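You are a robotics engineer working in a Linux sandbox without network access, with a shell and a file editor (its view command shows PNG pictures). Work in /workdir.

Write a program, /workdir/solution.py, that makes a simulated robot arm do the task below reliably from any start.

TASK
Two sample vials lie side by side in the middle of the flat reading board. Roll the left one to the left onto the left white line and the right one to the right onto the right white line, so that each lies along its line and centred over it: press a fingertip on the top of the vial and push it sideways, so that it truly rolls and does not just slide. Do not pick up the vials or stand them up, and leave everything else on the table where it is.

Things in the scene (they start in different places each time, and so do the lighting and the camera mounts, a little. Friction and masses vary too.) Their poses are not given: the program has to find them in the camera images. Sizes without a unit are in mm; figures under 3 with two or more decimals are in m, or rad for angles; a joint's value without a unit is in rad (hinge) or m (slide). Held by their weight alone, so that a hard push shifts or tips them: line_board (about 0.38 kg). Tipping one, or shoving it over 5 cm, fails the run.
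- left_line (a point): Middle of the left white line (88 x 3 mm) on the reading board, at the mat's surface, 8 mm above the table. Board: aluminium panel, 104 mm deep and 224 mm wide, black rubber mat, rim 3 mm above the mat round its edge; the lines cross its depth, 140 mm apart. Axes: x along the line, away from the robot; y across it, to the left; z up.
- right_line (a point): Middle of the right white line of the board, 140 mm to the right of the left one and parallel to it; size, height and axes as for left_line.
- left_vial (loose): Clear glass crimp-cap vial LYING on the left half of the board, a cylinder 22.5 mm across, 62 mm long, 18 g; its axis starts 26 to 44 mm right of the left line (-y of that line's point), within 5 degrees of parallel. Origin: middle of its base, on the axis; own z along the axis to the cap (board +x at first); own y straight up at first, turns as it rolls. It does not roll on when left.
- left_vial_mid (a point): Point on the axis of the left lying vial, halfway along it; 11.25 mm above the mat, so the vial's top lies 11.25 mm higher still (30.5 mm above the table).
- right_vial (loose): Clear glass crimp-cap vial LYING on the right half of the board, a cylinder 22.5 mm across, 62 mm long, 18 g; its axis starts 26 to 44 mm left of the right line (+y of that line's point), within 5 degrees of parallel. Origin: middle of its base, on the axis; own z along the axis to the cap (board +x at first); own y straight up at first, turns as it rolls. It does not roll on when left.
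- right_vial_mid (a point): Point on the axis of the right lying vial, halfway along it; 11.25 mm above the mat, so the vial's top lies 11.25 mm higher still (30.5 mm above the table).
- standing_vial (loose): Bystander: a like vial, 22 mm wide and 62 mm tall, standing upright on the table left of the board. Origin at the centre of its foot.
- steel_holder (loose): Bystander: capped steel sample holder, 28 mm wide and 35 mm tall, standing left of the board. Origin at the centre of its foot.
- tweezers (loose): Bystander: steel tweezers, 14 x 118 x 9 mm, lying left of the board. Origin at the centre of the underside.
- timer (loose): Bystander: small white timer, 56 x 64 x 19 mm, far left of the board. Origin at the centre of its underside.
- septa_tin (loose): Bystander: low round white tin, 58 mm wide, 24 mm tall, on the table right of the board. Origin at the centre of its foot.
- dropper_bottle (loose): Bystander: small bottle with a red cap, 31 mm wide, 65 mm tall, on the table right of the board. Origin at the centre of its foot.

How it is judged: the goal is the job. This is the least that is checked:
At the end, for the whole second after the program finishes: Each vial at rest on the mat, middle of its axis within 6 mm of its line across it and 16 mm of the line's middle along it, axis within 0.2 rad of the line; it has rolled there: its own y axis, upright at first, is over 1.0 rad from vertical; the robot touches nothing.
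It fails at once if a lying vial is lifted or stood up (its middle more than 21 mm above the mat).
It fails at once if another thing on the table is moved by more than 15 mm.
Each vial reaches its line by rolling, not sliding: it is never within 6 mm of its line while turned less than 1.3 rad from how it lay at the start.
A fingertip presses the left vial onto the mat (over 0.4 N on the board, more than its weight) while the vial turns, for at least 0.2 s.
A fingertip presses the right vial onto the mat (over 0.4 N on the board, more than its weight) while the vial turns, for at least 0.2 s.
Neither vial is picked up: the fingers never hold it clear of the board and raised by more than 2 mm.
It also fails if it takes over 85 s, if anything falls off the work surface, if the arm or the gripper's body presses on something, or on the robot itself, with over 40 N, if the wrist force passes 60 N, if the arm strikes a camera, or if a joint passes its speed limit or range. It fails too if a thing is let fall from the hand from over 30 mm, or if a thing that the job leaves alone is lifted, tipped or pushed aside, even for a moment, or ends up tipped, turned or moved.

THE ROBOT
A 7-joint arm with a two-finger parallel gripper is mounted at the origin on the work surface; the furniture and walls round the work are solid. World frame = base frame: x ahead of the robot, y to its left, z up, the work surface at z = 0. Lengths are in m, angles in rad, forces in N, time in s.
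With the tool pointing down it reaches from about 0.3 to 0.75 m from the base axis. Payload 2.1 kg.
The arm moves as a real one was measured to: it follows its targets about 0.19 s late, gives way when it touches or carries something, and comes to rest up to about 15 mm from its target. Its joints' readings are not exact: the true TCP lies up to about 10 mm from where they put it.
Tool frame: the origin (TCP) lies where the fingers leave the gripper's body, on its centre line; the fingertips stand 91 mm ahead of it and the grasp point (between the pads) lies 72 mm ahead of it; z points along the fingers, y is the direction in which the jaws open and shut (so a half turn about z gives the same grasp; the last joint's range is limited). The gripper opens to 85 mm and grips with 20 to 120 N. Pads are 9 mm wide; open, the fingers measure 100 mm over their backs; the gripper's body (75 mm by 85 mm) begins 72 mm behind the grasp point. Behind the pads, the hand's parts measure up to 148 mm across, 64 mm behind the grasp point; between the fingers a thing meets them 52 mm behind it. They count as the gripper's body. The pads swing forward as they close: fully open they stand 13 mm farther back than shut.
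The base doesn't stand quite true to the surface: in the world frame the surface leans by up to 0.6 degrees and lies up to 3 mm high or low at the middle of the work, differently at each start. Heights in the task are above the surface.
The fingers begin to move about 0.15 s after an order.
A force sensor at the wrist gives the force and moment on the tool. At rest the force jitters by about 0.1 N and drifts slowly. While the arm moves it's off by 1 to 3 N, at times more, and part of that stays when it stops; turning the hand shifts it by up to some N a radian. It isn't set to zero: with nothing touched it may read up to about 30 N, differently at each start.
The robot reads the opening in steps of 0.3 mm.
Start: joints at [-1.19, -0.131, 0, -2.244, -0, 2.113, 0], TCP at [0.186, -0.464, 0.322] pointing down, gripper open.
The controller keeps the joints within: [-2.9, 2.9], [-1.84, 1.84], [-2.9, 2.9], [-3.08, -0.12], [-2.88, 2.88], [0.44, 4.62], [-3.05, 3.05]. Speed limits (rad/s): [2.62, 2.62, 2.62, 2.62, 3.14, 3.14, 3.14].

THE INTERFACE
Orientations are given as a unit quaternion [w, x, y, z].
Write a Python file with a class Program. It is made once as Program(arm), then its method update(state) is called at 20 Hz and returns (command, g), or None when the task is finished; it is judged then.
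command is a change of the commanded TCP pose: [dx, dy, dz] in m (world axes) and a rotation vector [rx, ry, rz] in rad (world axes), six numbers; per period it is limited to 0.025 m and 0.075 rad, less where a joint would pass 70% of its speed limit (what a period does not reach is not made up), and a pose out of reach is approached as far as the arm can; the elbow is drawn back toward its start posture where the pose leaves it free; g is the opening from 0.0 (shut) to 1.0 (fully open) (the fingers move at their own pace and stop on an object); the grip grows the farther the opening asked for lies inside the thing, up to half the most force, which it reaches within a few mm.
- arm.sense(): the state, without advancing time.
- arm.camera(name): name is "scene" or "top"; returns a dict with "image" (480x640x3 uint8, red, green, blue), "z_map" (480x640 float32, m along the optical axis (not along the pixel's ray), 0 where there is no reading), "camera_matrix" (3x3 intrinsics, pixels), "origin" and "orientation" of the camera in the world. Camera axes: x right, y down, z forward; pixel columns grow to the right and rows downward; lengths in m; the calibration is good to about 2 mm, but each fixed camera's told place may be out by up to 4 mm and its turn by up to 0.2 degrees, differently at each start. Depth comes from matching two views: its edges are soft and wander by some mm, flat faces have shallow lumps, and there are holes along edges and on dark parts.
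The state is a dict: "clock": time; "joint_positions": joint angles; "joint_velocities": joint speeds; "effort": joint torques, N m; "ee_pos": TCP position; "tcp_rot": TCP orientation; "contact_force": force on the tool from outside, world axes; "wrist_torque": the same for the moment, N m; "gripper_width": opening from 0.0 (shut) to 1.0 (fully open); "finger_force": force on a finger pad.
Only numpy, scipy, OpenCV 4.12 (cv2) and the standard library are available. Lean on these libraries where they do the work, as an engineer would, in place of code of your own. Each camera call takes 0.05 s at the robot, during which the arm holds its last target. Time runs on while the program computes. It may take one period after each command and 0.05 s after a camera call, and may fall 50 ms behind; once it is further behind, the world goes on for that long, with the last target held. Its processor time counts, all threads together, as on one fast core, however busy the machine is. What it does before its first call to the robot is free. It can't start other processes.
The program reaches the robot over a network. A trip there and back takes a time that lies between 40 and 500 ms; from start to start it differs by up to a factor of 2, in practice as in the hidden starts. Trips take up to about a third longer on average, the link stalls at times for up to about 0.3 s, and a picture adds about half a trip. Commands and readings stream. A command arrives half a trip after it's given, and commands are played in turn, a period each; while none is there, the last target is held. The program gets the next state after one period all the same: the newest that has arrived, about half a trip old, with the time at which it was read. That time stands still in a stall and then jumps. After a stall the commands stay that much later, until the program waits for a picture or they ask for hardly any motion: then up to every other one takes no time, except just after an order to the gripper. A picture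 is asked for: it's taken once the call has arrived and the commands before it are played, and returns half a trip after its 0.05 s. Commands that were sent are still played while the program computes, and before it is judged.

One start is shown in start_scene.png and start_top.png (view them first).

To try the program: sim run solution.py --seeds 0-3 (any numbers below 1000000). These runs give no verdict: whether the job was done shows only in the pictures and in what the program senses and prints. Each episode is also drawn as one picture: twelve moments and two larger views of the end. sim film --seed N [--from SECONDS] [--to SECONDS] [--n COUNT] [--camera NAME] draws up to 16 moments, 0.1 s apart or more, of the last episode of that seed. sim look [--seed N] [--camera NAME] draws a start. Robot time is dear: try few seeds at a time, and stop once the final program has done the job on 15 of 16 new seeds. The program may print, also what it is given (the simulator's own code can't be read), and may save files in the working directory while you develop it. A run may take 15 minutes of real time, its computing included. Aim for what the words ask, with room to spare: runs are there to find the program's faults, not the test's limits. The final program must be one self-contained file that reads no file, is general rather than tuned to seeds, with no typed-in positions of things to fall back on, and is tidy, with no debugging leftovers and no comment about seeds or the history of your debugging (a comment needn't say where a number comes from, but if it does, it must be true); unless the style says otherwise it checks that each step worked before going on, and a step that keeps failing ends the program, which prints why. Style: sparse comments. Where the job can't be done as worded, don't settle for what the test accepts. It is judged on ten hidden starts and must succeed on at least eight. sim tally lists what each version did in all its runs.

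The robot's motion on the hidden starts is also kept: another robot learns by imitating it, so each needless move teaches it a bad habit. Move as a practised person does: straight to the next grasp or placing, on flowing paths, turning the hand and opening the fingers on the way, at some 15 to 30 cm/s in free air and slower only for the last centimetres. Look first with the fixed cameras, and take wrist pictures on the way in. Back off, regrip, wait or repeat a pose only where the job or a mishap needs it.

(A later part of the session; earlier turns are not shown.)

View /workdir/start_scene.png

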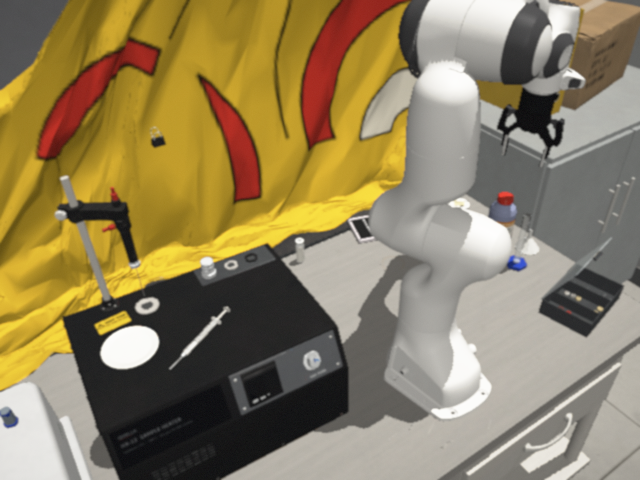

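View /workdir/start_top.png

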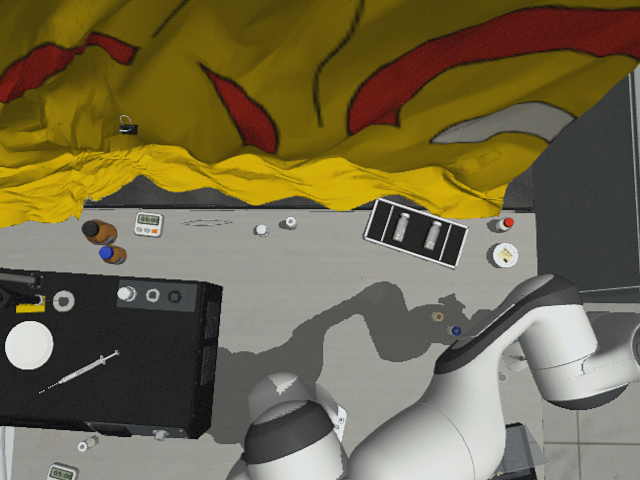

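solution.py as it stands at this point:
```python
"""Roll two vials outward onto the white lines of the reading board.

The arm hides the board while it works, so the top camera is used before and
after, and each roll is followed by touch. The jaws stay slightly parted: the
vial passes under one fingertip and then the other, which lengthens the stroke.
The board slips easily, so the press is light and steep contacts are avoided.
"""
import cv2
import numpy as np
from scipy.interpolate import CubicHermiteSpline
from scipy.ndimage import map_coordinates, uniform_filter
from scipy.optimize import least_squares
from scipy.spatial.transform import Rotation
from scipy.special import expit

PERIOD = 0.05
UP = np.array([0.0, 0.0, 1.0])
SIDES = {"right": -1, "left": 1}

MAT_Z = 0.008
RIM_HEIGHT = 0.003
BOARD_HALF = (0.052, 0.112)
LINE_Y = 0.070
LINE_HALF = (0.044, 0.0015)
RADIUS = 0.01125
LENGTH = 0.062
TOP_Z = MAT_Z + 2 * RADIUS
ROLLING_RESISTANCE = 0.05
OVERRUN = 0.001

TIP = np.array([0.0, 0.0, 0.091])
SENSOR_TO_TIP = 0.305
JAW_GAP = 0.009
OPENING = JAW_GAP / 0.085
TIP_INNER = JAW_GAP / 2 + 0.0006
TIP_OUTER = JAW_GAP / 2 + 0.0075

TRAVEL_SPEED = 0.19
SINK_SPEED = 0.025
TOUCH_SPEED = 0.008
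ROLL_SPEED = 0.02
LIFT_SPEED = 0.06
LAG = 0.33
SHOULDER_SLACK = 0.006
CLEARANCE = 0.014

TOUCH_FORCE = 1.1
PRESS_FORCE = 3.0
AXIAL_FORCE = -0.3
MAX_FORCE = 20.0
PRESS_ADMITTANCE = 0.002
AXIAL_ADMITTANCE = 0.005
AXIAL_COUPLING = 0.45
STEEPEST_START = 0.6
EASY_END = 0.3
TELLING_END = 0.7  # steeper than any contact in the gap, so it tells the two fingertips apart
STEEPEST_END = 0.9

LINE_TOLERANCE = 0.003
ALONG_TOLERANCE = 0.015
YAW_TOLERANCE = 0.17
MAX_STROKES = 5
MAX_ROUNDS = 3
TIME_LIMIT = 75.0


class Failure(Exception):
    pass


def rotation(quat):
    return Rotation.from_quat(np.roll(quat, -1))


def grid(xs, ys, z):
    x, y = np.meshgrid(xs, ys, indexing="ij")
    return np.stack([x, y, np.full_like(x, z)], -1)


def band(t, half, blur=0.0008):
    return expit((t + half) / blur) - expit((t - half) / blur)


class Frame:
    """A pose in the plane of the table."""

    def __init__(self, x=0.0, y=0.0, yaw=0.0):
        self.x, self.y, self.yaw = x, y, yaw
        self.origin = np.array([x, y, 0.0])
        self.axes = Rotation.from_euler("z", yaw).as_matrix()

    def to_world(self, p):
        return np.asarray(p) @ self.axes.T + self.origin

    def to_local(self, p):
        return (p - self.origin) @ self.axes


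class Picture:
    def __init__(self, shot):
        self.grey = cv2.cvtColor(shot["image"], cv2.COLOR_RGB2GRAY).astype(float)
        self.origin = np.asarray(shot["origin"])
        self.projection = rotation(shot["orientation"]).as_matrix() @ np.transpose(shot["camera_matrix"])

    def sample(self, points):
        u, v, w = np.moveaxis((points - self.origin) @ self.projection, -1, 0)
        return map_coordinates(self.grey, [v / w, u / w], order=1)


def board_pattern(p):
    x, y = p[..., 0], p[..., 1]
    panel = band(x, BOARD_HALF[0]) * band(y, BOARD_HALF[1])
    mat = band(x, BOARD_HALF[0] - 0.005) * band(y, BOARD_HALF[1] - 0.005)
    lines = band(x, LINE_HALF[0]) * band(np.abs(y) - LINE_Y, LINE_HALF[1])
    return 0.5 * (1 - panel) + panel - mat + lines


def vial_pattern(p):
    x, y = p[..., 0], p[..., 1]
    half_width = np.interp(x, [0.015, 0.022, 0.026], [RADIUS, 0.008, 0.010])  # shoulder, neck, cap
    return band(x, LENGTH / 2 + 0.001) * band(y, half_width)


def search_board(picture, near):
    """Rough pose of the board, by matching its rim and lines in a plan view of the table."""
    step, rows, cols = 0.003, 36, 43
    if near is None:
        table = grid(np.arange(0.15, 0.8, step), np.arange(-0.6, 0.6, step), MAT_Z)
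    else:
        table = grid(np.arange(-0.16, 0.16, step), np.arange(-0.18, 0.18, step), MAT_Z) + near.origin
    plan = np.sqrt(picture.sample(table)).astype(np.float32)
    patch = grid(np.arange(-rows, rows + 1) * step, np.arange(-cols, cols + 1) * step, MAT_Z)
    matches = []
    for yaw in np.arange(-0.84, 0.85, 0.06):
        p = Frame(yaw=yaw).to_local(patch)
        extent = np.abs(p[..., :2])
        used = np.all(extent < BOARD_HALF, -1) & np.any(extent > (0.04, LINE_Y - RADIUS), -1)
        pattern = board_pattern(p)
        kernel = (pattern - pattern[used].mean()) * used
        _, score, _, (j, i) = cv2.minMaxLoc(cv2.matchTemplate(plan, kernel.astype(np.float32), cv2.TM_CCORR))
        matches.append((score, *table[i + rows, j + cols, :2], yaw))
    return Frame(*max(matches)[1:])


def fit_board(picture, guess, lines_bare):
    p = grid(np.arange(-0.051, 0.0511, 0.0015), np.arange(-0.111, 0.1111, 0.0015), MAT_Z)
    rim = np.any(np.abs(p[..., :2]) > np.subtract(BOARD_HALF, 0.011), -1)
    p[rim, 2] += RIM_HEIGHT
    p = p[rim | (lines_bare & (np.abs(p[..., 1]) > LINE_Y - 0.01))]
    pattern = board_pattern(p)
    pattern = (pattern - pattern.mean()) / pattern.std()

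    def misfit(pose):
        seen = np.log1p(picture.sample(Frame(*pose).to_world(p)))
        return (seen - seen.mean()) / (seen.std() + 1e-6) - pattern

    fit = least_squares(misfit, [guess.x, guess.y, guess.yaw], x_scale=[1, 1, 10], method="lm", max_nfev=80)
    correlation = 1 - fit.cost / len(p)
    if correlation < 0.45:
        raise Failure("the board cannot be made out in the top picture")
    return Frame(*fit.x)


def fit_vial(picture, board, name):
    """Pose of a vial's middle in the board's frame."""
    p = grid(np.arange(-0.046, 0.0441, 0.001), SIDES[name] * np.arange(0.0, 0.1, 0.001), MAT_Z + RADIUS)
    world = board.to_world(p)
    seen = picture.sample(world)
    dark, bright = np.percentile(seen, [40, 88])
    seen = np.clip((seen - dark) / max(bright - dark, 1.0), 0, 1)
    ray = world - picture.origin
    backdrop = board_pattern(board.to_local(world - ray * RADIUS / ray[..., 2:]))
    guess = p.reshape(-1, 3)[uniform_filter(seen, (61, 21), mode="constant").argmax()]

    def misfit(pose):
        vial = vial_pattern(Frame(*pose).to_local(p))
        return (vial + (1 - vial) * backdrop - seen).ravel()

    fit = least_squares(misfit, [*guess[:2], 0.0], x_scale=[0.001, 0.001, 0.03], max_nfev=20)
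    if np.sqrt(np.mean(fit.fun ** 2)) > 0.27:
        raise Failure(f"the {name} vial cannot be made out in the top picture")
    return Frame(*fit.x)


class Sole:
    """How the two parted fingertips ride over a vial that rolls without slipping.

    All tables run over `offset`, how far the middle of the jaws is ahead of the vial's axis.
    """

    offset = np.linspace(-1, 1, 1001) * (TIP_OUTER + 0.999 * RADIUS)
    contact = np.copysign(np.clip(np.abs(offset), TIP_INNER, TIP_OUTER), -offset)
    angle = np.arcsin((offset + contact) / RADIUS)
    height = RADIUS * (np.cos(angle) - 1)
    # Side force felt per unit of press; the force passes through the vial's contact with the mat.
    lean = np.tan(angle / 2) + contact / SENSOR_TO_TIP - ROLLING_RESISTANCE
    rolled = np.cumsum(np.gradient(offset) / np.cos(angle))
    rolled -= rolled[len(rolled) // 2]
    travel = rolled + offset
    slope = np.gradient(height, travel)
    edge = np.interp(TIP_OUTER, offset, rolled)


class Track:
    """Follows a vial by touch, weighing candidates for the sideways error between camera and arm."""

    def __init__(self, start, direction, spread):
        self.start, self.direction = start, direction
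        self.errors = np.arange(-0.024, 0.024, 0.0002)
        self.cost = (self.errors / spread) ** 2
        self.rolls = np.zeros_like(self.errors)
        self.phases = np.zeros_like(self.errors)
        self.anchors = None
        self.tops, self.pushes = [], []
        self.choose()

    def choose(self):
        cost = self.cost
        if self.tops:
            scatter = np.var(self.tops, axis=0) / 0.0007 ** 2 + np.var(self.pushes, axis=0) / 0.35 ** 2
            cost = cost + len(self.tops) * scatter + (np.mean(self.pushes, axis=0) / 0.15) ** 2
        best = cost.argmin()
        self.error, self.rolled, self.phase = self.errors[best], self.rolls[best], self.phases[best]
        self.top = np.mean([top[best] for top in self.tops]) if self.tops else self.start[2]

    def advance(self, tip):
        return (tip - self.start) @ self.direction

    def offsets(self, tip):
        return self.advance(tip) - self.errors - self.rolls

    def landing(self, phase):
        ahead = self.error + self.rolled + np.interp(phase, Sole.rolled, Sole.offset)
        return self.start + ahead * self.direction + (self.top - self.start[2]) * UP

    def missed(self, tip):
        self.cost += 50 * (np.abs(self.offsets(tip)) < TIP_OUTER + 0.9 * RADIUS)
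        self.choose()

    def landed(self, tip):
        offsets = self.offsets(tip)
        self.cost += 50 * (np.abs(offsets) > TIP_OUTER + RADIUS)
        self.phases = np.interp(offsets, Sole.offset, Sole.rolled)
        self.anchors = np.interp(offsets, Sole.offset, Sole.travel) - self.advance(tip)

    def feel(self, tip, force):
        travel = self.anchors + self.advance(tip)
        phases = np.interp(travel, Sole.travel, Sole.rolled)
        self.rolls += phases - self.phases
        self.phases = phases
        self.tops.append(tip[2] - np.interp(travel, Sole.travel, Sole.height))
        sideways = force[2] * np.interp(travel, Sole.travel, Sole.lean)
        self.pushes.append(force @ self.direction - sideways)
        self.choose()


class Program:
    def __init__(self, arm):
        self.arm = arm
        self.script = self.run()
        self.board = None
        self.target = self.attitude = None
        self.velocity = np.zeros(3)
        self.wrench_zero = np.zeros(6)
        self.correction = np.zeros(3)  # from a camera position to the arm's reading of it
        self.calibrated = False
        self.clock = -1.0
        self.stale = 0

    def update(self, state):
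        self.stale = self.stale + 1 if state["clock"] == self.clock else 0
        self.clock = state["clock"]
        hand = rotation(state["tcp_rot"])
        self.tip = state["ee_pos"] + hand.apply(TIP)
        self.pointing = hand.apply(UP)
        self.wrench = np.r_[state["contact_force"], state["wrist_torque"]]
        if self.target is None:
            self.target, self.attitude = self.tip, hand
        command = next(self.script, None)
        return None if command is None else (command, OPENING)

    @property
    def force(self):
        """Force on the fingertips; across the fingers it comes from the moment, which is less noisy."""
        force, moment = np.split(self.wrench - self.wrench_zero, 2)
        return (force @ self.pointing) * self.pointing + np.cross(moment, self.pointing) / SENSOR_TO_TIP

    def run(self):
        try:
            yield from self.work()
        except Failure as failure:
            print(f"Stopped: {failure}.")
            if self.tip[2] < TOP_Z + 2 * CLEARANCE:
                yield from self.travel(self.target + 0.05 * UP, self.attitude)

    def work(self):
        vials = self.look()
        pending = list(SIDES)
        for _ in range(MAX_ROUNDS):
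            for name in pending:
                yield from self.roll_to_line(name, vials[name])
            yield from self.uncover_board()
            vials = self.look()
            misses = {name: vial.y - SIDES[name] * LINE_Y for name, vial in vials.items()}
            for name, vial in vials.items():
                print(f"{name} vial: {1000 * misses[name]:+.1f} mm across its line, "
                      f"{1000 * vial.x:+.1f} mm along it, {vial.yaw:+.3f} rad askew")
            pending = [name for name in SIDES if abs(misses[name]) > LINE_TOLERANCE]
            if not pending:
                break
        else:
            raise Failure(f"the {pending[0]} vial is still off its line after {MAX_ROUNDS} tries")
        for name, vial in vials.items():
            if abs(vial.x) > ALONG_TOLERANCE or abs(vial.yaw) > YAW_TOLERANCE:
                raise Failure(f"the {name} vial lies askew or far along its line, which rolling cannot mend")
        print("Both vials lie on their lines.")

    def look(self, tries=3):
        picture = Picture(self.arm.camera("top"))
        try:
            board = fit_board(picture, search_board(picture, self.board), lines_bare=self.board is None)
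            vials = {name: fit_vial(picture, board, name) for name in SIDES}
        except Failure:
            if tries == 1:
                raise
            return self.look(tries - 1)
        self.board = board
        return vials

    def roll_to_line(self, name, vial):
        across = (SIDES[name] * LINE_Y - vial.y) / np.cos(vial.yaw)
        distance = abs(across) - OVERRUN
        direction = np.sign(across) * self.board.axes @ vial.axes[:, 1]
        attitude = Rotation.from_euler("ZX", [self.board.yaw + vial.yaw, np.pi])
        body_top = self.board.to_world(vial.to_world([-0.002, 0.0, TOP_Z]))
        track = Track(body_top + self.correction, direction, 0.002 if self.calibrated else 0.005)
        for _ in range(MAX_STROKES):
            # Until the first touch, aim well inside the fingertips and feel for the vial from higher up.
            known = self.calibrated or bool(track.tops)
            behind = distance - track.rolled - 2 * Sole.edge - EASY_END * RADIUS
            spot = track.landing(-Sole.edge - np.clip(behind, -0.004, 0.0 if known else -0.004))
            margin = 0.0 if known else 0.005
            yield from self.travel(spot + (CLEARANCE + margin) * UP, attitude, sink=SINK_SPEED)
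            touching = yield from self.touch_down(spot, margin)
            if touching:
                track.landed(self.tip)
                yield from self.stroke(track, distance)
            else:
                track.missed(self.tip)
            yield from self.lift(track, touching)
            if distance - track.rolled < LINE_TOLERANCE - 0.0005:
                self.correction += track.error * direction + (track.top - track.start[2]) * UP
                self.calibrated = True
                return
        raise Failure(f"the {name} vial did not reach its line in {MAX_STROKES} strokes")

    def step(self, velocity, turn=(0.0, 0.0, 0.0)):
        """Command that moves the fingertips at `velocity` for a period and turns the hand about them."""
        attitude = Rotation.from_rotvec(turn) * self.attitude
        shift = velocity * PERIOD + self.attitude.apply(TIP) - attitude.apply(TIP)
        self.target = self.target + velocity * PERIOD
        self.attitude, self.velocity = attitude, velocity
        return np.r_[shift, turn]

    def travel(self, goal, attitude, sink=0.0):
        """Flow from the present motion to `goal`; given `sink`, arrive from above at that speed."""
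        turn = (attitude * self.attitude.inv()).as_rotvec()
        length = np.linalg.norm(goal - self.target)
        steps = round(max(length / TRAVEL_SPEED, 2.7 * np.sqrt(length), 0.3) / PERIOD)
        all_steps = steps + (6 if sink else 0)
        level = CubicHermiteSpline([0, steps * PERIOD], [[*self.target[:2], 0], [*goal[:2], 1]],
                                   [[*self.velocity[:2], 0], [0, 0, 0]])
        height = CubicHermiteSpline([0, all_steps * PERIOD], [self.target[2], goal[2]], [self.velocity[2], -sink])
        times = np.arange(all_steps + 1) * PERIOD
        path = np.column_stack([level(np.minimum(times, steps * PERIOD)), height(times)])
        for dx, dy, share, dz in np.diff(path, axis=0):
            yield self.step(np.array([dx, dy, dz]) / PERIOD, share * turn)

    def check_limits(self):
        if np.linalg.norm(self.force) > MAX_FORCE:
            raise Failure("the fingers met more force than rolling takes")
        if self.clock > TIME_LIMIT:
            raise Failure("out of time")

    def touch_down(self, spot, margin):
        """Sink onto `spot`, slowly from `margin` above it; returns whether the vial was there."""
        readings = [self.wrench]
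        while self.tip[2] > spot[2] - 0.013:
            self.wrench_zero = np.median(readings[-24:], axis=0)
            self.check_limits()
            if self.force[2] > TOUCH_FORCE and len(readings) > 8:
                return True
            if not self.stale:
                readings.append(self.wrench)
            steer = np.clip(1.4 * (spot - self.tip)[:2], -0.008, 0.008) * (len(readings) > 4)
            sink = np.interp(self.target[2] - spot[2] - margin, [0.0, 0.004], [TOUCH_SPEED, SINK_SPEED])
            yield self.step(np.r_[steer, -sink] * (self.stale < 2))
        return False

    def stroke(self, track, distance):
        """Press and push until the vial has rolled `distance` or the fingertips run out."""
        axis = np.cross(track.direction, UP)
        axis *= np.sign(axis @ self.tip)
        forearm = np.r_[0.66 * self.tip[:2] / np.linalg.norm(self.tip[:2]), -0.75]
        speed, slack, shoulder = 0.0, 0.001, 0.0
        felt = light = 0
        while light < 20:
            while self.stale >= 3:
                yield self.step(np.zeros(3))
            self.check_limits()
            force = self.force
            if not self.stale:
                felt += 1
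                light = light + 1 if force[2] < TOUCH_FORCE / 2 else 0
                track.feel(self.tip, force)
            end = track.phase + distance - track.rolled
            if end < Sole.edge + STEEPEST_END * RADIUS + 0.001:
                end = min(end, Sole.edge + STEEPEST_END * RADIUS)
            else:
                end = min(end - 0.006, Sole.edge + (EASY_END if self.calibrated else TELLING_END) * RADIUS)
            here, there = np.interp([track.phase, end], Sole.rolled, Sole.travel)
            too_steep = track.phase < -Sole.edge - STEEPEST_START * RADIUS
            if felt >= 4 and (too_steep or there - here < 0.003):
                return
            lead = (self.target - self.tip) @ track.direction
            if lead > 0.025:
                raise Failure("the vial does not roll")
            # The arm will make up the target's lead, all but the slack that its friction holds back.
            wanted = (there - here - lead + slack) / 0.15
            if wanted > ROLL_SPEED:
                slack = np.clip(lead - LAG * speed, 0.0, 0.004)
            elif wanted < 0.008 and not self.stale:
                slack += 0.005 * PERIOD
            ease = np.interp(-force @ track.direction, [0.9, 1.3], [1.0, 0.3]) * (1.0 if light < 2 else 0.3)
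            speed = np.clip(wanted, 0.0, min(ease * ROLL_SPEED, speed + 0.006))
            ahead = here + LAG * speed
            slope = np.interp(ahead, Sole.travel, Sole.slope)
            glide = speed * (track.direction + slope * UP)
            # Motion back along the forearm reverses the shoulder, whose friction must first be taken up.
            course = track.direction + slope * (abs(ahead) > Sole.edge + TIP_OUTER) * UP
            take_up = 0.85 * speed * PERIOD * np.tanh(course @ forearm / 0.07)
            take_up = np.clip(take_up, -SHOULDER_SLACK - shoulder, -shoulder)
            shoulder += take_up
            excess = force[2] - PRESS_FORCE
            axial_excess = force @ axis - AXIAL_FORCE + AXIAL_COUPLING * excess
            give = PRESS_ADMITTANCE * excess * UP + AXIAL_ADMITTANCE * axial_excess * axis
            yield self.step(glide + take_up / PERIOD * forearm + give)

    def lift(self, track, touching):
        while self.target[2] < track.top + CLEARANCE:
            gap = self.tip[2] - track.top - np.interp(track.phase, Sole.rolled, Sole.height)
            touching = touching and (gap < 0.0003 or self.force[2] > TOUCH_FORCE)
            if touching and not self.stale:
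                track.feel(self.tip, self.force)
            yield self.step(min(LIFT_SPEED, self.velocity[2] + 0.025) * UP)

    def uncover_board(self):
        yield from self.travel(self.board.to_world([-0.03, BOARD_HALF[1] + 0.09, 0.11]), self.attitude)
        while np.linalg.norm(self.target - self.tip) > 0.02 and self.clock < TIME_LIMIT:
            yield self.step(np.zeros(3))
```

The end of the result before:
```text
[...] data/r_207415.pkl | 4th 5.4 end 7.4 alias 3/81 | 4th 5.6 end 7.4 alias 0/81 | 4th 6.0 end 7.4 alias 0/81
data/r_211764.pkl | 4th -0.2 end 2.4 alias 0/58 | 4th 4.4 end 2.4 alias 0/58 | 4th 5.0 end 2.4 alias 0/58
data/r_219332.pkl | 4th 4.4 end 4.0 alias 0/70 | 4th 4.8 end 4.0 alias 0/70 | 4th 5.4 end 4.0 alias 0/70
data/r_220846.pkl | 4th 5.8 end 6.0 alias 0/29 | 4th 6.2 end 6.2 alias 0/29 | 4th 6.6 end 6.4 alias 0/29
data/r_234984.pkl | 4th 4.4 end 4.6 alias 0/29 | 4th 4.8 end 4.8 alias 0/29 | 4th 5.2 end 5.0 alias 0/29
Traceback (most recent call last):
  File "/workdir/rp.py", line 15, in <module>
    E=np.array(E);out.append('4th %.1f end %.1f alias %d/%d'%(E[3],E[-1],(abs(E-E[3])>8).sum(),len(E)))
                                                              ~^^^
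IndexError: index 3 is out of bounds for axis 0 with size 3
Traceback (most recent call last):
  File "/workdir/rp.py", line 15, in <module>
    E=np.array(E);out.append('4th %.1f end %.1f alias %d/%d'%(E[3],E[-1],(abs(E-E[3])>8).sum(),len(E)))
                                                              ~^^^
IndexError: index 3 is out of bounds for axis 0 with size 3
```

```bash
cd /workdir; for o in 0.010 -0.018; do cat solution.py tail.py | sed "s/s.log=\[\];/s.log=[]; s.correction[1]=$o;/" > dev.py; sim run dev.py --seeds 9; done
```

```text
seed 9: ran (20.59 s, 0.15 s of it while the program computed)
  peaks (forces smoothed over 0.04 s; joint_speed as a share of its limit): {'wrist_N': 4.9, 'joint_speed': 0.14}
  printed:
    look t=0.0 board 411.8 -248.5 -0.156 | -2.2 -38.7 -0.068 | 6.1 44.6 0.070
      down False 3.4s [ -0.2  -0.4 -13. ] ph 0.0 rolled 0.0 err 14.6 top 30.5 rms 0.00
      down True 1.4s [-2.8  1.   3.2] mu 0.19 roll 3.3s F 1.8-4.3 d 30.4 ph0 -14.0 ph 16.7 rolled 30.7 err 19.6 top 34.0 rms 0.13
      down True 1.3s [-1.5  0.1 -0.9] mu 0.18 roll 2.8s F 2.1-5.1 d 24.4 ph0 -11.3 ph 13.6 rolled 24.8 err 2.6 top 33.2 rms 0.11
    look t=18.9 board 412.4 -248.4 -0.160 | -4.5 -72.0 -0.069 | 4.3 69.6 0.069
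    right vial: -2.0 mm across its line, -4.5 mm along it, -0.069 rad askew
    left vial: -0.4 mm across its line, +4.3 mm along it, +0.069 rad askew
    Both vials lie on their lines.
    data/r_206412.pkl
seed 9 drawn, picture: /workdir/pics/film_25_9.png
1 run
seed 9: ran (18.22 s, 0.07 s of it while the program computed)
  peaks (forces smoothed over 0.04 s; joint_speed as a share of its limit): {'wrist_N': 4.61, 'joint_speed': 0.14}
  printed:
    look t=0.0 board 411.8 -248.5 -0.156 | -2.2 -38.7 -0.068 | 6.1 44.6 0.070
      down True 1.4s [-0.1 -0.5  2.9] mu 0.18 roll 1.7s F 1.6-2.9 d 30.4 ph0 2.9 ph 21.0 rolled 18.3 err -10.0 top 33.7 rms 0.12
      down True 1.1s [-2.5  0.2  0.5] mu 0.19 roll 1.8s F 1.6-4.0 d 30.4 ph0 -8.4 ph 3.4 rolled 30.1 err -9.8 top 33.9 rms 0.27
      down True 1.2s [-1.5  0.1 -0.7] mu 0.17 roll 2.8s F 1.4-4.9 d 24.4 ph0 -10.3 ph 14.7 rolled 25.0 err 1.6 top 33.2 rms 0.09
    look t=16.6 board 412.4 -248.5 -0.158 | -4.4 -69.3 -0.067 | 4.2 69.9 0.071
    right vial: +0.7 mm across its line, -4.4 mm along it, -0.067 rad askew
    left vial: -0.1 mm across its line, +4.2 mm along it, +0.071 rad askew
    Both vials lie on their lines.
    data/r_206412.pkl
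seed 9 drawn, picture: /workdir/pics/film_26_9.png
1 run
```

```bash
cd /workdir; python3 - <<'E'
s=open('solution.py').read()
def rep(a,b):
    global s
    assert s.count(a)==1,a
    s=s.replace(a,b)
def between(a,b,new):
    global s
    i=s.index(a);j=s.index(b,i);s=s[:i]+new+s[j:]
between("            end = track.phase + distance","            here, there","            end = track.last_phase(distance, EASY_END if self.calibrated else TELLING_END)\n")
rep("    def missed(self",'''    def last_phase(self, distance, early_angle):
        """Where the stroke should end: at the line if that is in reach, else early, leaving a next stroke."""
        end = self.phase + distance - self.rolled
        limit = Sole.edge + STEEPEST_END * RADIUS
        if end < limit + 0.001:
            return min(end, limit)
        return min(end - 0.006, Sole.edge + early_angle * RADIUS)

    def missed(self''')
rep('''sideways error between camera and arm."""''','''sideways error between camera and arm.

    A phase is the vial's place under the fingertips, on the scale of `Sole.rolled`.
    """''')
rep("STEEPEST_START = 0.6","\n# Angles of the contact from the vial's top.\nSTEEPEST_START = 0.6")
rep("        pending = list(SIDES)\n","        first_board, pending = self.board, list(SIDES)\n")
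rep('''        print("Both vials lie on their lines.")''','''        shift = np.linalg.norm(self.board.origin - first_board.origin)
        print(f"Both vials lie on their lines; the board shifted {1000 * shift:.1f} mm.")''')
open('solution.py','w').write(s)
E
sed -n '150,460p' solution.py; sim run solution.py --seeds 100-105
```

```text
    p[rim, 2] += RIM_HEIGHT
    p = p[rim | (lines_bare & (np.abs(p[..., 1]) > LINE_Y - 0.01))]
    pattern = board_pattern(p)
    pattern = (pattern - pattern.mean()) / pattern.std()

    def misfit(pose):
        seen = np.log1p(picture.sample(Frame(*pose).to_world(p)))
        return (seen - seen.mean()) / (seen.std() + 1e-6) - pattern

    fit = least_squares(misfit, [guess.x, guess.y, guess.yaw], x_scale=[1, 1, 10], method="lm", max_nfev=80)
    correlation = 1 - fit.cost / len(p)
    if correlation < 0.45:
        raise Failure("the board cannot be made out in the top picture")
    return Frame(*fit.x)


def fit_vial(picture, board, name):
    """Pose of a vial's middle in the board's frame."""
    p = grid(np.arange(-0.046, 0.0441, 0.001), SIDES[name] * np.arange(0.0, 0.1, 0.001), MAT_Z + RADIUS)
    world = board.to_world(p)
    seen = picture.sample(world)
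    dark, bright = np.percentile(seen, [40, 88])
    seen = np.clip((seen - dark) / max(bright - dark, 1.0), 0, 1)
    ray = world - picture.origin
    backdrop = board_pattern(board.to_local(world - ray * RADIUS / ray[..., 2:]))
    guess = p.reshape(-1, 3)[uniform_filter(seen, (61, 21), mode="constant").argmax()]

    def misfit(pose):
        vial = vial_pattern(Frame(*pose).to_local(p))
        return (vial + (1 - vial) * backdrop - seen).ravel()

    fit = least_squares(misfit, [*guess[:2], 0.0], x_scale=[0.001, 0.001, 0.03], max_nfev=20)
    if np.sqrt(np.mean(fit.fun ** 2)) > 0.27:
        raise Failure(f"the {name} vial cannot be made out in the top picture")
    return Frame(*fit.x)


class Sole:
    """How the two parted fingertips ride over a vial that rolls without slipping.

    All tables run over `offset`, how far the middle of the jaws is ahead of the vial's axis.
    """

    offset = np.linspace(-1, 1, 1001) * (TIP_OUTER + 0.999 * RADIUS)
    contact = np.copysign(np.clip(np.abs(offset), TIP_INNER, TIP_OUTER), -offset)
    angle = np.arcsin((offset + contact) / RADIUS)
    height = RADIUS * (np.cos(angle) - 1)
    # Side force felt per unit of press; the force passes through the vial's contact with the mat.
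    lean = np.tan(angle / 2) + contact / SENSOR_TO_TIP - ROLLING_RESISTANCE
    rolled = np.cumsum(np.gradient(offset) / np.cos(angle))
    rolled -= rolled[len(rolled) // 2]
    travel = rolled + offset
    slope = np.gradient(height, travel)
    edge = np.interp(TIP_OUTER, offset, rolled)


class Track:
    """Follows a vial by touch, weighing candidates for the sideways error between camera and arm.

    A phase is the vial's place under the fingertips, on the scale of `Sole.rolled`.
    """

    def __init__(self, start, direction, spread):
        self.start, self.direction = start, direction
        self.errors = np.arange(-0.024, 0.024, 0.0002)
        self.cost = (self.errors / spread) ** 2
        self.rolls = np.zeros_like(self.errors)
        self.phases = np.zeros_like(self.errors)
        self.anchors = None
        self.tops, self.pushes = [], []
        self.choose()

    def choose(self):
        cost = self.cost
        if self.tops:
            scatter = np.var(self.tops, axis=0) / 0.0007 ** 2 + np.var(self.pushes, axis=0) / 0.35 ** 2
            cost = cost + len(self.tops) * scatter + (np.mean(self.pushes, axis=0) / 0.15) ** 2
        best = cost.argmin()
        self.error, self.rolled, self.phase = self.errors[best], self.rolls[best], self.phases[best]
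        self.top = np.mean([top[best] for top in self.tops]) if self.tops else self.start[2]

    def advance(self, tip):
        return (tip - self.start) @ self.direction

    def offsets(self, tip):
        return self.advance(tip) - self.errors - self.rolls

    def landing(self, phase):
        ahead = self.error + self.rolled + np.interp(phase, Sole.rolled, Sole.offset)
        return self.start + ahead * self.direction + (self.top - self.start[2]) * UP

    def last_phase(self, distance, early_angle):
        """Where the stroke should end: at the line if that is in reach, else early, leaving a next stroke."""
        end = self.phase + distance - self.rolled
        limit = Sole.edge + STEEPEST_END * RADIUS
        if end < limit + 0.001:
            return min(end, limit)
        return min(end - 0.006, Sole.edge + early_angle * RADIUS)

    def missed(self, tip):
        self.cost += 50 * (np.abs(self.offsets(tip)) < TIP_OUTER + 0.9 * RADIUS)
        self.choose()

    def landed(self, tip):
        offsets = self.offsets(tip)
        self.cost += 50 * (np.abs(offsets) > TIP_OUTER + RADIUS)
        self.phases = np.interp(offsets, Sole.offset, Sole.rolled)
        self.anchors = np.interp(offsets, Sole.offset, Sole.travel) - self.advance(tip)

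    def feel(self, tip, force):
        travel = self.anchors + self.advance(tip)
        phases = np.interp(travel, Sole.travel, Sole.rolled)
        self.rolls += phases - self.phases
        self.phases = phases
        self.tops.append(tip[2] - np.interp(travel, Sole.travel, Sole.height))
        sideways = force[2] * np.interp(travel, Sole.travel, Sole.lean)
        self.pushes.append(force @ self.direction - sideways)
        self.choose()


class Program:
    def __init__(self, arm):
        self.arm = arm
        self.script = self.run()
        self.board = None
        self.target = self.attitude = None
        self.velocity = np.zeros(3)
        self.wrench_zero = np.zeros(6)
        self.correction = np.zeros(3)  # from a camera position to the arm's reading of it
        self.calibrated = False
        self.clock = -1.0
        self.stale = 0

    def update(self, state):
        self.stale = self.stale + 1 if state["clock"] == self.clock else 0
        self.clock = state["clock"]
        hand = rotation(state["tcp_rot"])
        self.tip = state["ee_pos"] + hand.apply(TIP)
        self.pointing = hand.apply(UP)
        self.wrench = np.r_[state["contact_force"], state["wrist_torque"]]
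        if self.target is None:
            self.target, self.attitude = self.tip, hand
        command = next(self.script, None)
        return None if command is None else (command, OPENING)

    @property
    def force(self):
        """Force on the fingertips; across the fingers it comes from the moment, which is less noisy."""
        force, moment = np.split(self.wrench - self.wrench_zero, 2)
        return (force @ self.pointing) * self.pointing + np.cross(moment, self.pointing) / SENSOR_TO_TIP

    def run(self):
        try:
            yield from self.work()
        except Failure as failure:
            print(f"Stopped: {failure}.")
            if self.tip[2] < TOP_Z + 2 * CLEARANCE:
                yield from self.travel(self.target + 0.05 * UP, self.attitude)

    def work(self):
        vials = self.look()
        first_board, pending = self.board, list(SIDES)
        for _ in range(MAX_ROUNDS):
            for name in pending:
                yield from self.roll_to_line(name, vials[name])
            yield from self.uncover_board()
            vials = self.look()
            misses = {name: vial.y - SIDES[name] * LINE_Y for name, vial in vials.items()}
            for name, vial in vials.items():
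                print(f"{name} vial: {1000 * misses[name]:+.1f} mm across its line, "
                      f"{1000 * vial.x:+.1f} mm along it, {vial.yaw:+.3f} rad askew")
            pending = [name for name in SIDES if abs(misses[name]) > LINE_TOLERANCE]
            if not pending:
                break
        else:
            raise Failure(f"the {pending[0]} vial is still off its line after {MAX_ROUNDS} tries")
        for name, vial in vials.items():
            if abs(vial.x) > ALONG_TOLERANCE or abs(vial.yaw) > YAW_TOLERANCE:
                raise Failure(f"the {name} vial lies askew or far along its line, which rolling cannot mend")
        shift = np.linalg.norm(self.board.origin - first_board.origin)
        print(f"Both vials lie on their lines; the board shifted {1000 * shift:.1f} mm.")

    def look(self, tries=3):
        picture = Picture(self.arm.camera("top"))
        try:
            board = fit_board(picture, search_board(picture, self.board), lines_bare=self.board is None)
            vials = {name: fit_vial(picture, board, name) for name in SIDES}
        except Failure:
            if tries == 1:
                raise
            return self.look(tries - 1)
        self.board = board
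        return vials

    def roll_to_line(self, name, vial):
        across = (SIDES[name] * LINE_Y - vial.y) / np.cos(vial.yaw)
        distance = abs(across) - OVERRUN
        direction = np.sign(across) * self.board.axes @ vial.axes[:, 1]
        attitude = Rotation.from_euler("ZX", [self.board.yaw + vial.yaw, np.pi])
        body_top = self.board.to_world(vial.to_world([-0.002, 0.0, TOP_Z]))
        track = Track(body_top + self.correction, direction, 0.002 if self.calibrated else 0.005)
        for _ in range(MAX_STROKES):
            # Until the first touch, aim well inside the fingertips and feel for the vial from higher up.
            known = self.calibrated or bool(track.tops)
            behind = distance - track.rolled - 2 * Sole.edge - EASY_END * RADIUS
            spot = track.landing(-Sole.edge - np.clip(behind, -0.004, 0.0 if known else -0.004))
            margin = 0.0 if known else 0.005
            yield from self.travel(spot + (CLEARANCE + margin) * UP, attitude, sink=SINK_SPEED)
            touching = yield from self.touch_down(spot, margin)
            if touching:
                track.landed(self.tip)
                yield from self.stroke(track, distance)
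            else:
                track.missed(self.tip)
            yield from self.lift(track, touching)
            if distance - track.rolled < LINE_TOLERANCE - 0.0005:
                self.correction += track.error * direction + (track.top - track.start[2]) * UP
                self.calibrated = True
                return
        raise Failure(f"the {name} vial did not reach its line in {MAX_STROKES} strokes")

    def step(self, velocity, turn=(0.0, 0.0, 0.0)):
        """Command that moves the fingertips at `velocity` for a period and turns the hand about them."""
        attitude = Rotation.from_rotvec(turn) * self.attitude
        shift = velocity * PERIOD + self.attitude.apply(TIP) - attitude.apply(TIP)
        self.target = self.target + velocity * PERIOD
        self.attitude, self.velocity = attitude, velocity
        return np.r_[shift, turn]

    def travel(self, goal, attitude, sink=0.0):
        """Flow from the present motion to `goal`; given `sink`, arrive from above at that speed."""
        turn = (attitude * self.attitude.inv()).as_rotvec()
        length = np.linalg.norm(goal - self.target)
        steps = round(max(length / TRAVEL_SPEED, 2.7 * np.sqrt(length), 0.3) / PERIOD)
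        all_steps = steps + (6 if sink else 0)
        level = CubicHermiteSpline([0, steps * PERIOD], [[*self.target[:2], 0], [*goal[:2], 1]],
                                   [[*self.velocity[:2], 0], [0, 0, 0]])
        height = CubicHermiteSpline([0, all_steps * PERIOD], [self.target[2], goal[2]], [self.velocity[2], -sink])
        times = np.arange(all_steps + 1) * PERIOD
        path = np.column_stack([level(np.minimum(times, steps * PERIOD)), height(times)])
        for dx, dy, share, dz in np.diff(path, axis=0):
            yield self.step(np.array([dx, dy, dz]) / PERIOD, share * turn)

    def check_limits(self):
        if np.linalg.norm(self.force) > MAX_FORCE:
            raise Failure("the fingers met more force than rolling takes")
        if self.clock > TIME_LIMIT:
            raise Failure("out of time")

    def touch_down(self, spot, margin):
        """Sink onto `spot`, slowly from `margin` above it; returns whether the vial was there."""
        readings = [self.wrench]
        while self.tip[2] > spot[2] - 0.013:
            self.wrench_zero = np.median(readings[-24:], axis=0)
            self.check_limits()
            if self.force[2] > TOUCH_FORCE and len(readings) > 8:
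                return True
            if not self.stale:
                readings.append(self.wrench)
            steer = np.clip(1.4 * (spot - self.tip)[:2], -0.008, 0.008) * (len(readings) > 4)
            sink = np.interp(self.target[2] - spot[2] - margin, [0.0, 0.004], [TOUCH_SPEED, SINK_SPEED])
            yield self.step(np.r_[steer, -sink] * (self.stale < 2))
        return False

    def stroke(self, track, distance):
        """Press and push until the vial has rolled `distance` or the fingertips run out."""
        axis = np.cross(track.direction, UP)
        axis *= np.sign(axis @ self.tip)
        forearm = np.r_[0.66 * self.tip[:2] / np.linalg.norm(self.tip[:2]), -0.75]
        speed, slack, shoulder = 0.0, 0.001, 0.0
        felt = light = 0
        while light < 20:
            while self.stale >= 3:
                yield self.step(np.zeros(3))
            self.check_limits()
            force = self.force
            if not self.stale:
                felt += 1
                light = light + 1 if force[2] < TOUCH_FORCE / 2 else 0
                track.feel(self.tip, force)
            end = track.last_phase(distance, EASY_END if self.calibrated else TELLING_END)
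            here, there = np.interp([track.phase, end], Sole.rolled, Sole.travel)
            too_steep = track.phase < -Sole.edge - STEEPEST_START * RADIUS
            if felt >= 4 and (too_steep or there - here < 0.003):
                return
            lead = (self.target - self.tip) @ track.direction
            if lead > 0.025:
                raise Failure("the vial does not roll")
            # The arm will make up the target's lead, all but the slack that its friction holds back.
            wanted = (there - here - lead + slack) / 0.15
            if wanted > ROLL_SPEED:
                slack = np.clip(lead - LAG * speed, 0.0, 0.004)
            elif wanted < 0.008 and not self.stale:
                slack += 0.005 * PERIOD
            ease = np.interp(-force @ track.direction, [0.9, 1.3], [1.0, 0.3]) * (1.0 if light < 2 else 0.3)
            speed = np.clip(wanted, 0.0, min(ease * ROLL_SPEED, speed + 0.006))
            ahead = here + LAG * speed
            slope = np.interp(ahead, Sole.travel, Sole.slope)
            glide = speed * (track.direction + slope * UP)
            # Motion back along the forearm reverses the shoulder, whose friction must first be taken up.
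            course = track.direction + slope * (abs(ahead) > Sole.edge + TIP_OUTER) * UP
            take_up = 0.85 * speed * PERIOD * np.tanh(course @ forearm / 0.07)
            take_up = np.clip(take_up, -SHOULDER_SLACK - shoulder, -shoulder)
            shoulder += take_up
            excess = force[2] - PRESS_FORCE
            axial_excess = force @ axis - AXIAL_FORCE + AXIAL_COUPLING * excess
            give = PRESS_ADMITTANCE * excess * UP + AXIAL_ADMITTANCE * axial_excess * axis
            yield self.step(glide + take_up / PERIOD * forearm + give)

    def lift(self, track, touching):
        while self.target[2] < track.top + CLEARANCE:
seed 100: ran (16.02 s, 0.13 s of it while the program computed)
  peaks (forces smoothed over 0.04 s; joint_speed as a share of its limit): {'wrist_N': 5.43, 'joint_speed': 0.12}
  printed:
    right vial: -0.5 mm across its line, +4.9 mm along it, -0.035 rad askew
    left vial: -0.6 mm across its line, +7.1 mm along it, +0.073 rad askew
    Both vials lie on their lines; the board shifted 0.6 mm.
seed 101: ran (17.02 s, 0.13 s of it while the program computed)
  peaks (forces smoothed over 0.04 s; joint_speed as a share of its limit): {'wrist_N': 6.45, 'joint_speed': 0.14}
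  printed:
    right vial: -0.5 mm across its line, +9.9 mm along it, +0.025 rad askew
    left vial: -0.0 mm across its line, +1.6 mm along it, -0.021 rad askew
    Both vials lie on their lines; the board shifted 0.4 mm.
seed 102: ran (17.32 s, 0.16 s of it while the program computed)
  peaks (forces smoothed over 0.04 s; joint_speed as a share of its limit): {'wrist_N': 5.2, 'joint_speed': 0.13}
  printed:
    right vial: -0.0 mm across its line, +8.3 mm along it, -0.028 rad askew
    left vial: -2.4 mm across its line, +4.4 mm along it, +0.026 rad askew
    Both vials lie on their lines; the board shifted 0.7 mm.
seed 103: ran (31.1 s, 0.13 s of it while the program computed)
  peaks (forces smoothed over 0.04 s; joint_speed as a share of its limit): {'wrist_N': 5.9, 'joint_speed': 0.18}
  printed:
    right vial: -3.3 mm across its line, +7.2 mm along it, +0.030 rad askew
    left vial: -0.9 mm across its line, +7.0 mm along it, +0.028 rad askew
    right vial: -2.1 mm across its line, +7.2 mm along it, +0.030 rad askew
    left vial: -0.9 mm across its line, +7.0 mm along it, +0.026 rad askew
    Both vials lie on their lines; the board shifted 4.8 mm.
seed 104: ran (19.78 s, 0.08 s of it while the program computed)
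  peaks (forces smoothed over 0.04 s; joint_speed as a share of its limit): {'wrist_N': 5.33, 'joint_speed': 0.13}
  printed:
    right vial: +1.4 mm across its line, +5.4 mm along it, +0.010 rad askew
    left vial: -0.6 mm across its line, +1.0 mm along it, +0.005 rad askew
    Both vials lie on their lines; the board shifted 0.9 mm.
seed 105: ran (24.27 s, 0.06 s of it while the program computed)
  peaks (forces smoothed over 0.04 s; joint_speed as a share of its limit): {'wrist_N': 7.63, 'joint_speed': 0.14}
  printed:
    right vial: -0.4 mm across its line, +6.2 mm along it, +0.030 rad askew
    left vial: +0.0 mm across its line, +2.0 mm along it, +0.005 rad askew
    Both vials lie on their lines; the board shifted 4.3 mm.
seed 100 drawn, picture: /workdir/pics/film_32_100.png
seed 101 drawn, picture: /workdir/pics/film_32_101.png
seed 102 drawn, picture: /workdir/pics/film_32_102.png
seed 103 drawn, picture: /workdir/pics/film_32_103.png
seed 104 drawn, picture: /workdir/pics/film_32_104.png
seed 105 drawn, picture: /workdir/pics/film_32_105.png
6 run
```

View /workdir/pics/film_32_103.png

```bash
cd /workdir; sim run solution.py --seeds 106-115
```

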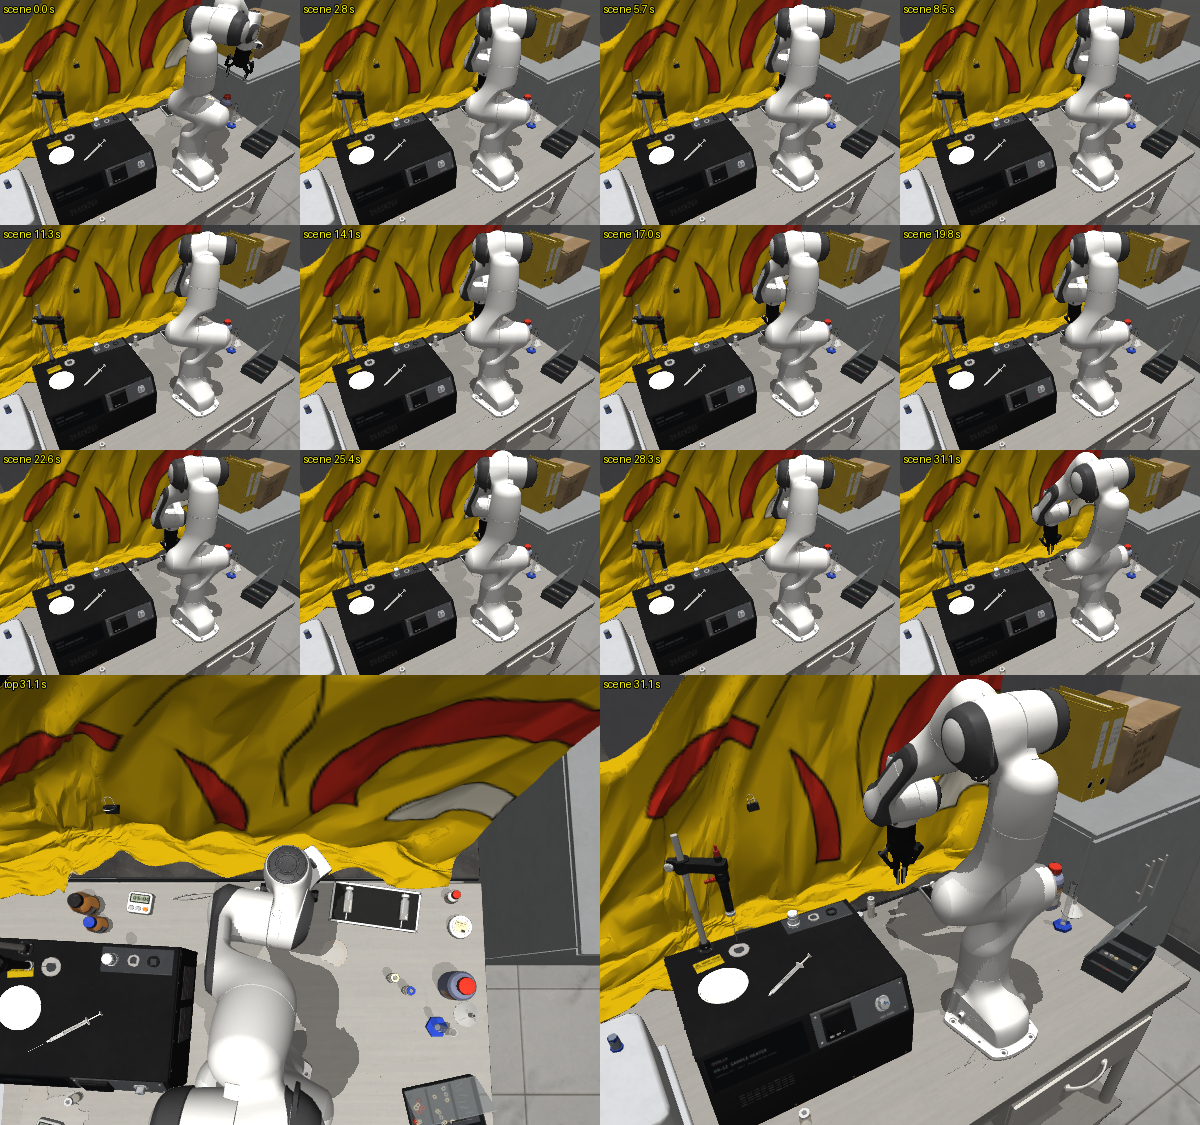

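```text
seed 106: ran (20.89 s, 0.16 s of it while the program computed)
  peaks (forces smoothed over 0.04 s; joint_speed as a share of its limit): {'wrist_N': 6.16, 'joint_speed': 0.14}
  printed:
    right vial: -1.5 mm across its line, -0.7 mm along it, -0.062 rad askew
    left vial: -0.6 mm across its line, +10.5 mm along it, -0.050 rad askew
    Both vials lie on their lines; the board shifted 2.1 mm.
seed 107: ran (25.12 s, 0.06 s of it while the program computed)
  peaks (forces smoothed over 0.04 s; joint_speed as a share of its limit): {'wrist_N': 5.64, 'joint_speed': 0.14}
  printed:
    right vial: +0.2 mm across its line, -2.5 mm along it, -0.046 rad askew
    left vial: -0.2 mm across its line, +0.4 mm along it, +0.079 rad askew
    Both vials lie on their lines; the board shifted 4.7 mm.
seed 108: ran (23.03 s, 0.13 s of it while the program computed)
  peaks (forces smoothed over 0.04 s; joint_speed as a share of its limit): {'wrist_N': 5.47, 'joint_speed': 0.13}
  printed:
    right vial: +0.0 mm across its line, +3.2 mm along it, +0.014 rad askew
    left vial: -2.2 mm across its line, -2.7 mm along it, +0.057 rad askew
    Both vials lie on their lines; the board shifted 2.5 mm.
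seed 109: ran (24.0 s, 0.14 s of it while the program computed)
  peaks (forces smoothed over 0.04 s; joint_speed as a share of its limit): {'wrist_N': 5.81, 'joint_speed': 0.13}
  printed:
    right vial: -0.5 mm across its line, +4.2 mm along it, +0.001 rad askew
    left vial: -1.2 mm across its line, +4.5 mm along it, +0.001 rad askew
    Both vials lie on their lines; the board shifted 1.3 mm.
seed 110: ran (16.48 s, 0.07 s of it while the program computed)
  peaks (forces smoothed over 0.04 s; joint_speed as a share of its limit): {'wrist_N': 6.22, 'joint_speed': 0.12}
  printed:
    right vial: -1.9 mm across its line, -2.4 mm along it, -0.036 rad askew
    left vial: -0.1 mm across its line, -0.2 mm along it, +0.029 rad askew
    Both vials lie on their lines; the board shifted 0.6 mm.
seed 111: ran (19.34 s, 0.08 s of it while the program computed)
  peaks (forces smoothed over 0.04 s; joint_speed as a share of its limit): {'wrist_N': 5.19, 'joint_speed': 0.14}
  printed:
    right vial: -0.2 mm across its line, +0.5 mm along it, +0.033 rad askew
    left vial: -1.0 mm across its line, +3.5 mm along it, +0.077 rad askew
    Both vials lie on their lines; the board shifted 1.8 mm.
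seed 112: ran (18.63 s, 0.12 s of it while the program computed)
  peaks (forces smoothed over 0.04 s; joint_speed as a share of its limit): {'wrist_N': 5.97, 'joint_speed': 0.18}
  printed:
    right vial: +0.2 mm across its line, +2.8 mm along it, +0.051 rad askew
    left vial: -2.1 mm across its line, -2.8 mm along it, -0.026 rad askew
    Both vials lie on their lines; the board shifted 0.9 mm.
seed 113: ran (16.94 s, 0.16 s of it while the program computed)
  peaks (forces smoothed over 0.04 s; joint_speed as a share of its limit): {'wrist_N': 6.17, 'joint_speed': 0.15}
  printed:
    right vial: -1.3 mm across its line, -1.5 mm along it, +0.021 rad askew
    left vial: -0.1 mm across its line, +4.1 mm along it, -0.049 rad askew
    Both vials lie on their lines; the board shifted 0.3 mm.
seed 114: ran (15.34 s, 0.07 s of it while the program computed)
  peaks (forces smoothed over 0.04 s; joint_speed as a share of its limit): {'wrist_N': 5.97, 'joint_speed': 0.15}
  printed:
    right vial: -0.3 mm across its line, +6.3 mm along it, -0.080 rad askew
    left vial: -0.8 mm across its line, +4.8 mm along it, +0.004 rad askew
    Both vials lie on their lines; the board shifted 0.5 mm.
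seed 115: ran (20.84 s, 0.09 s of it while the program computed)
  peaks (forces smoothed over 0.04 s; joint_speed as a share of its limit): {'wrist_N': 5.49, 'joint_speed': 0.14}
  printed:
    right vial: -1.3 mm across its line, -1.6 mm along it, -0.051 rad askew
    left vial: -1.5 mm across its line, -1.5 mm along it, -0.016 rad askew
    Both vials lie on their lines; the board shifted 2.7 mm.
seed 106 drawn, picture: /workdir/pics/film_42_106.png
seed 107 drawn, picture: /workdir/pics/film_42_107.png
seed 108 drawn, picture: /workdir/pics/film_42_108.png
seed 109 drawn, picture: /workdir/pics/film_42_109.png
seed 110 drawn, picture: /workdir/pics/film_42_110.png
seed 111 drawn, picture: /workdir/pics/film_42_111.png
seed 112 drawn, picture: /workdir/pics/film_42_112.png
seed 113 drawn, picture: /workdir/pics/film_42_113.png
seed 114 drawn, picture: /workdir/pics/film_42_114.png
seed 115 drawn, picture: /workdir/pics/film_42_115.png
10 run
```

```bash
cd /workdir; python3 -c "
import pickle,cv2,numpy as np
o=[]
for n in (206412,204535,220846):
    s=pickle.load(open('data/r_%d.pkl'%n,'rb'))[1]
    o.append(np.hstack([c['image'][180:390,110:560,::-1] for c in (s[0],s[-1])]))
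cv2.imwrite('pics/before_after.png',cv2.resize(np.vstack(o),None,fx=1.5,fy=1.5))"; sim tally | tail -15; mkdir -p scratch; mv grab.py v.py v2.py per.py t.py e1.py e2.py l*.py w.py rp.py tail.py dev.py a.png b.png c.png data scratch/; ls
```

View /workdir/pics/before_after.png

```text
version 1, grab.py: 6 runs, on seeds 0-5; peak wrist force 0 N, highest fall 0 mm, largest shift of a thing to be left alone 0 mm
version 2, e1.py: 1 runs, on seeds 2; peak wrist force 12 N, highest fall 0 mm, largest shift of a thing to be left alone 0 mm
version 3, e2.py: 1 runs, on seeds 2; peak wrist force 8 N, highest fall 0 mm, largest shift of a thing to be left alone 0 mm
version 4, dev.py: 4 runs, on seeds 0-3; peak wrist force 12 N, highest fall 0 mm, largest shift of a thing to be left alone 0 mm
version 5, dev.py: 3 runs, on seeds 1-3; peak wrist force 8 N, highest fall 0 mm, largest shift of a thing to be left alone 0 mm
version 6, dev.py: 4 runs, on seeds 3-6; peak wrist force 7 N, highest fall 0 mm, largest shift of a thing to be left alone 0 mm
version 7, dev.py: 5 runs, on seeds 4-5,7-9; peak wrist force 6 N, highest fall 0 mm, largest shift of a thing to be left alone 0 mm
version 8, dev.py: 1 runs, on seeds 9; peak wrist force 5 N, highest fall 0 mm, largest shift of a thing to be left alone 0 mm
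version 9, dev.py: 1 runs, on seeds 9; peak wrist force 5 N, highest fall 0 mm, largest shift of a thing to be left alone 0 mm
version 10, solution.py as it stands: 16 runs, on seeds 100-115; peak wrist force 8 N, highest fall 0 mm, largest shift of a thing to be left alone 0 mm
pics
scratch
solution.py
start_scene.png
start_top.png
```

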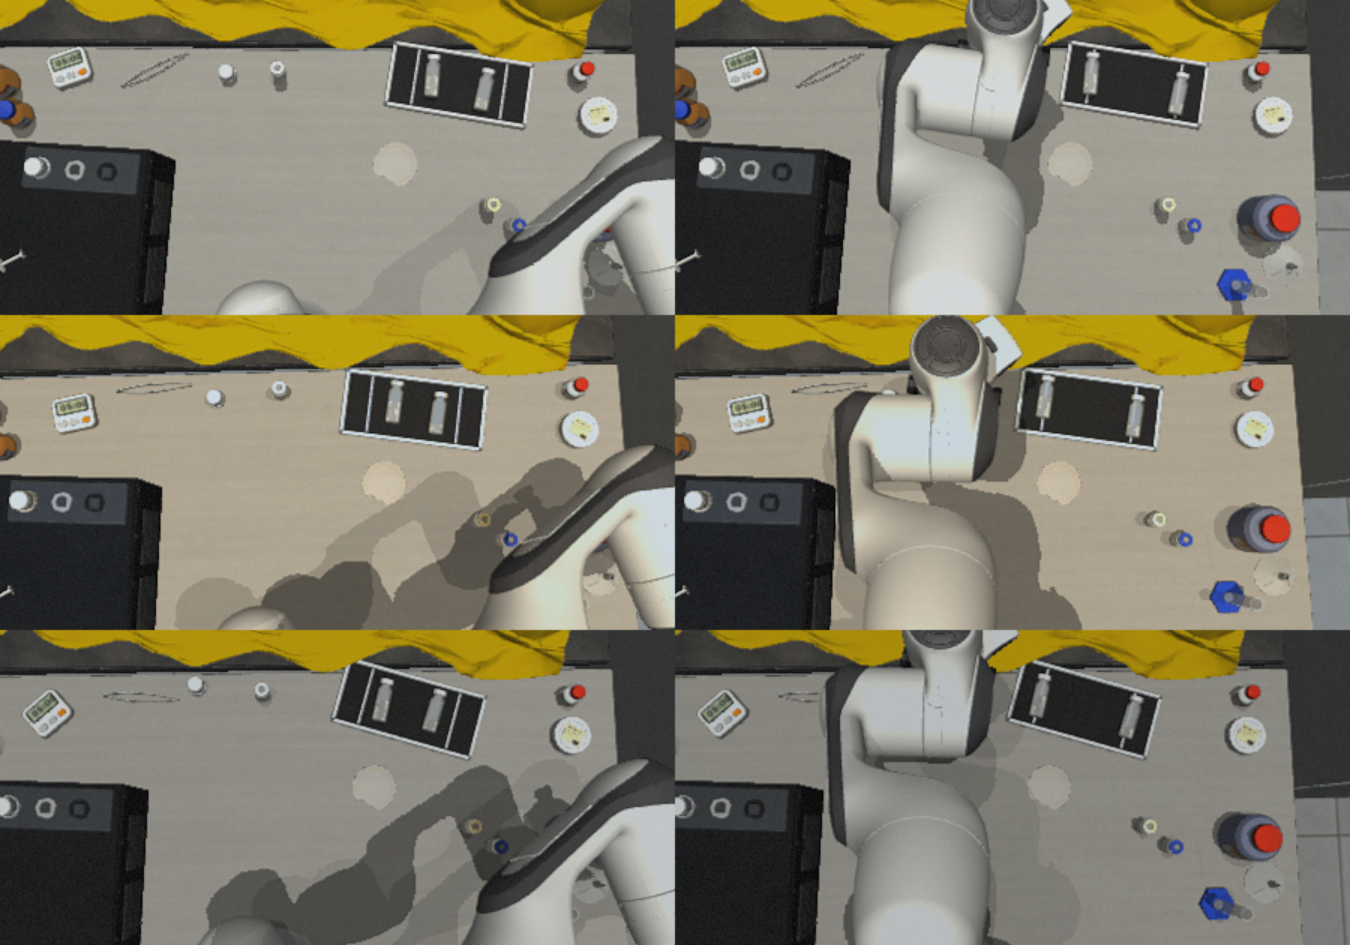

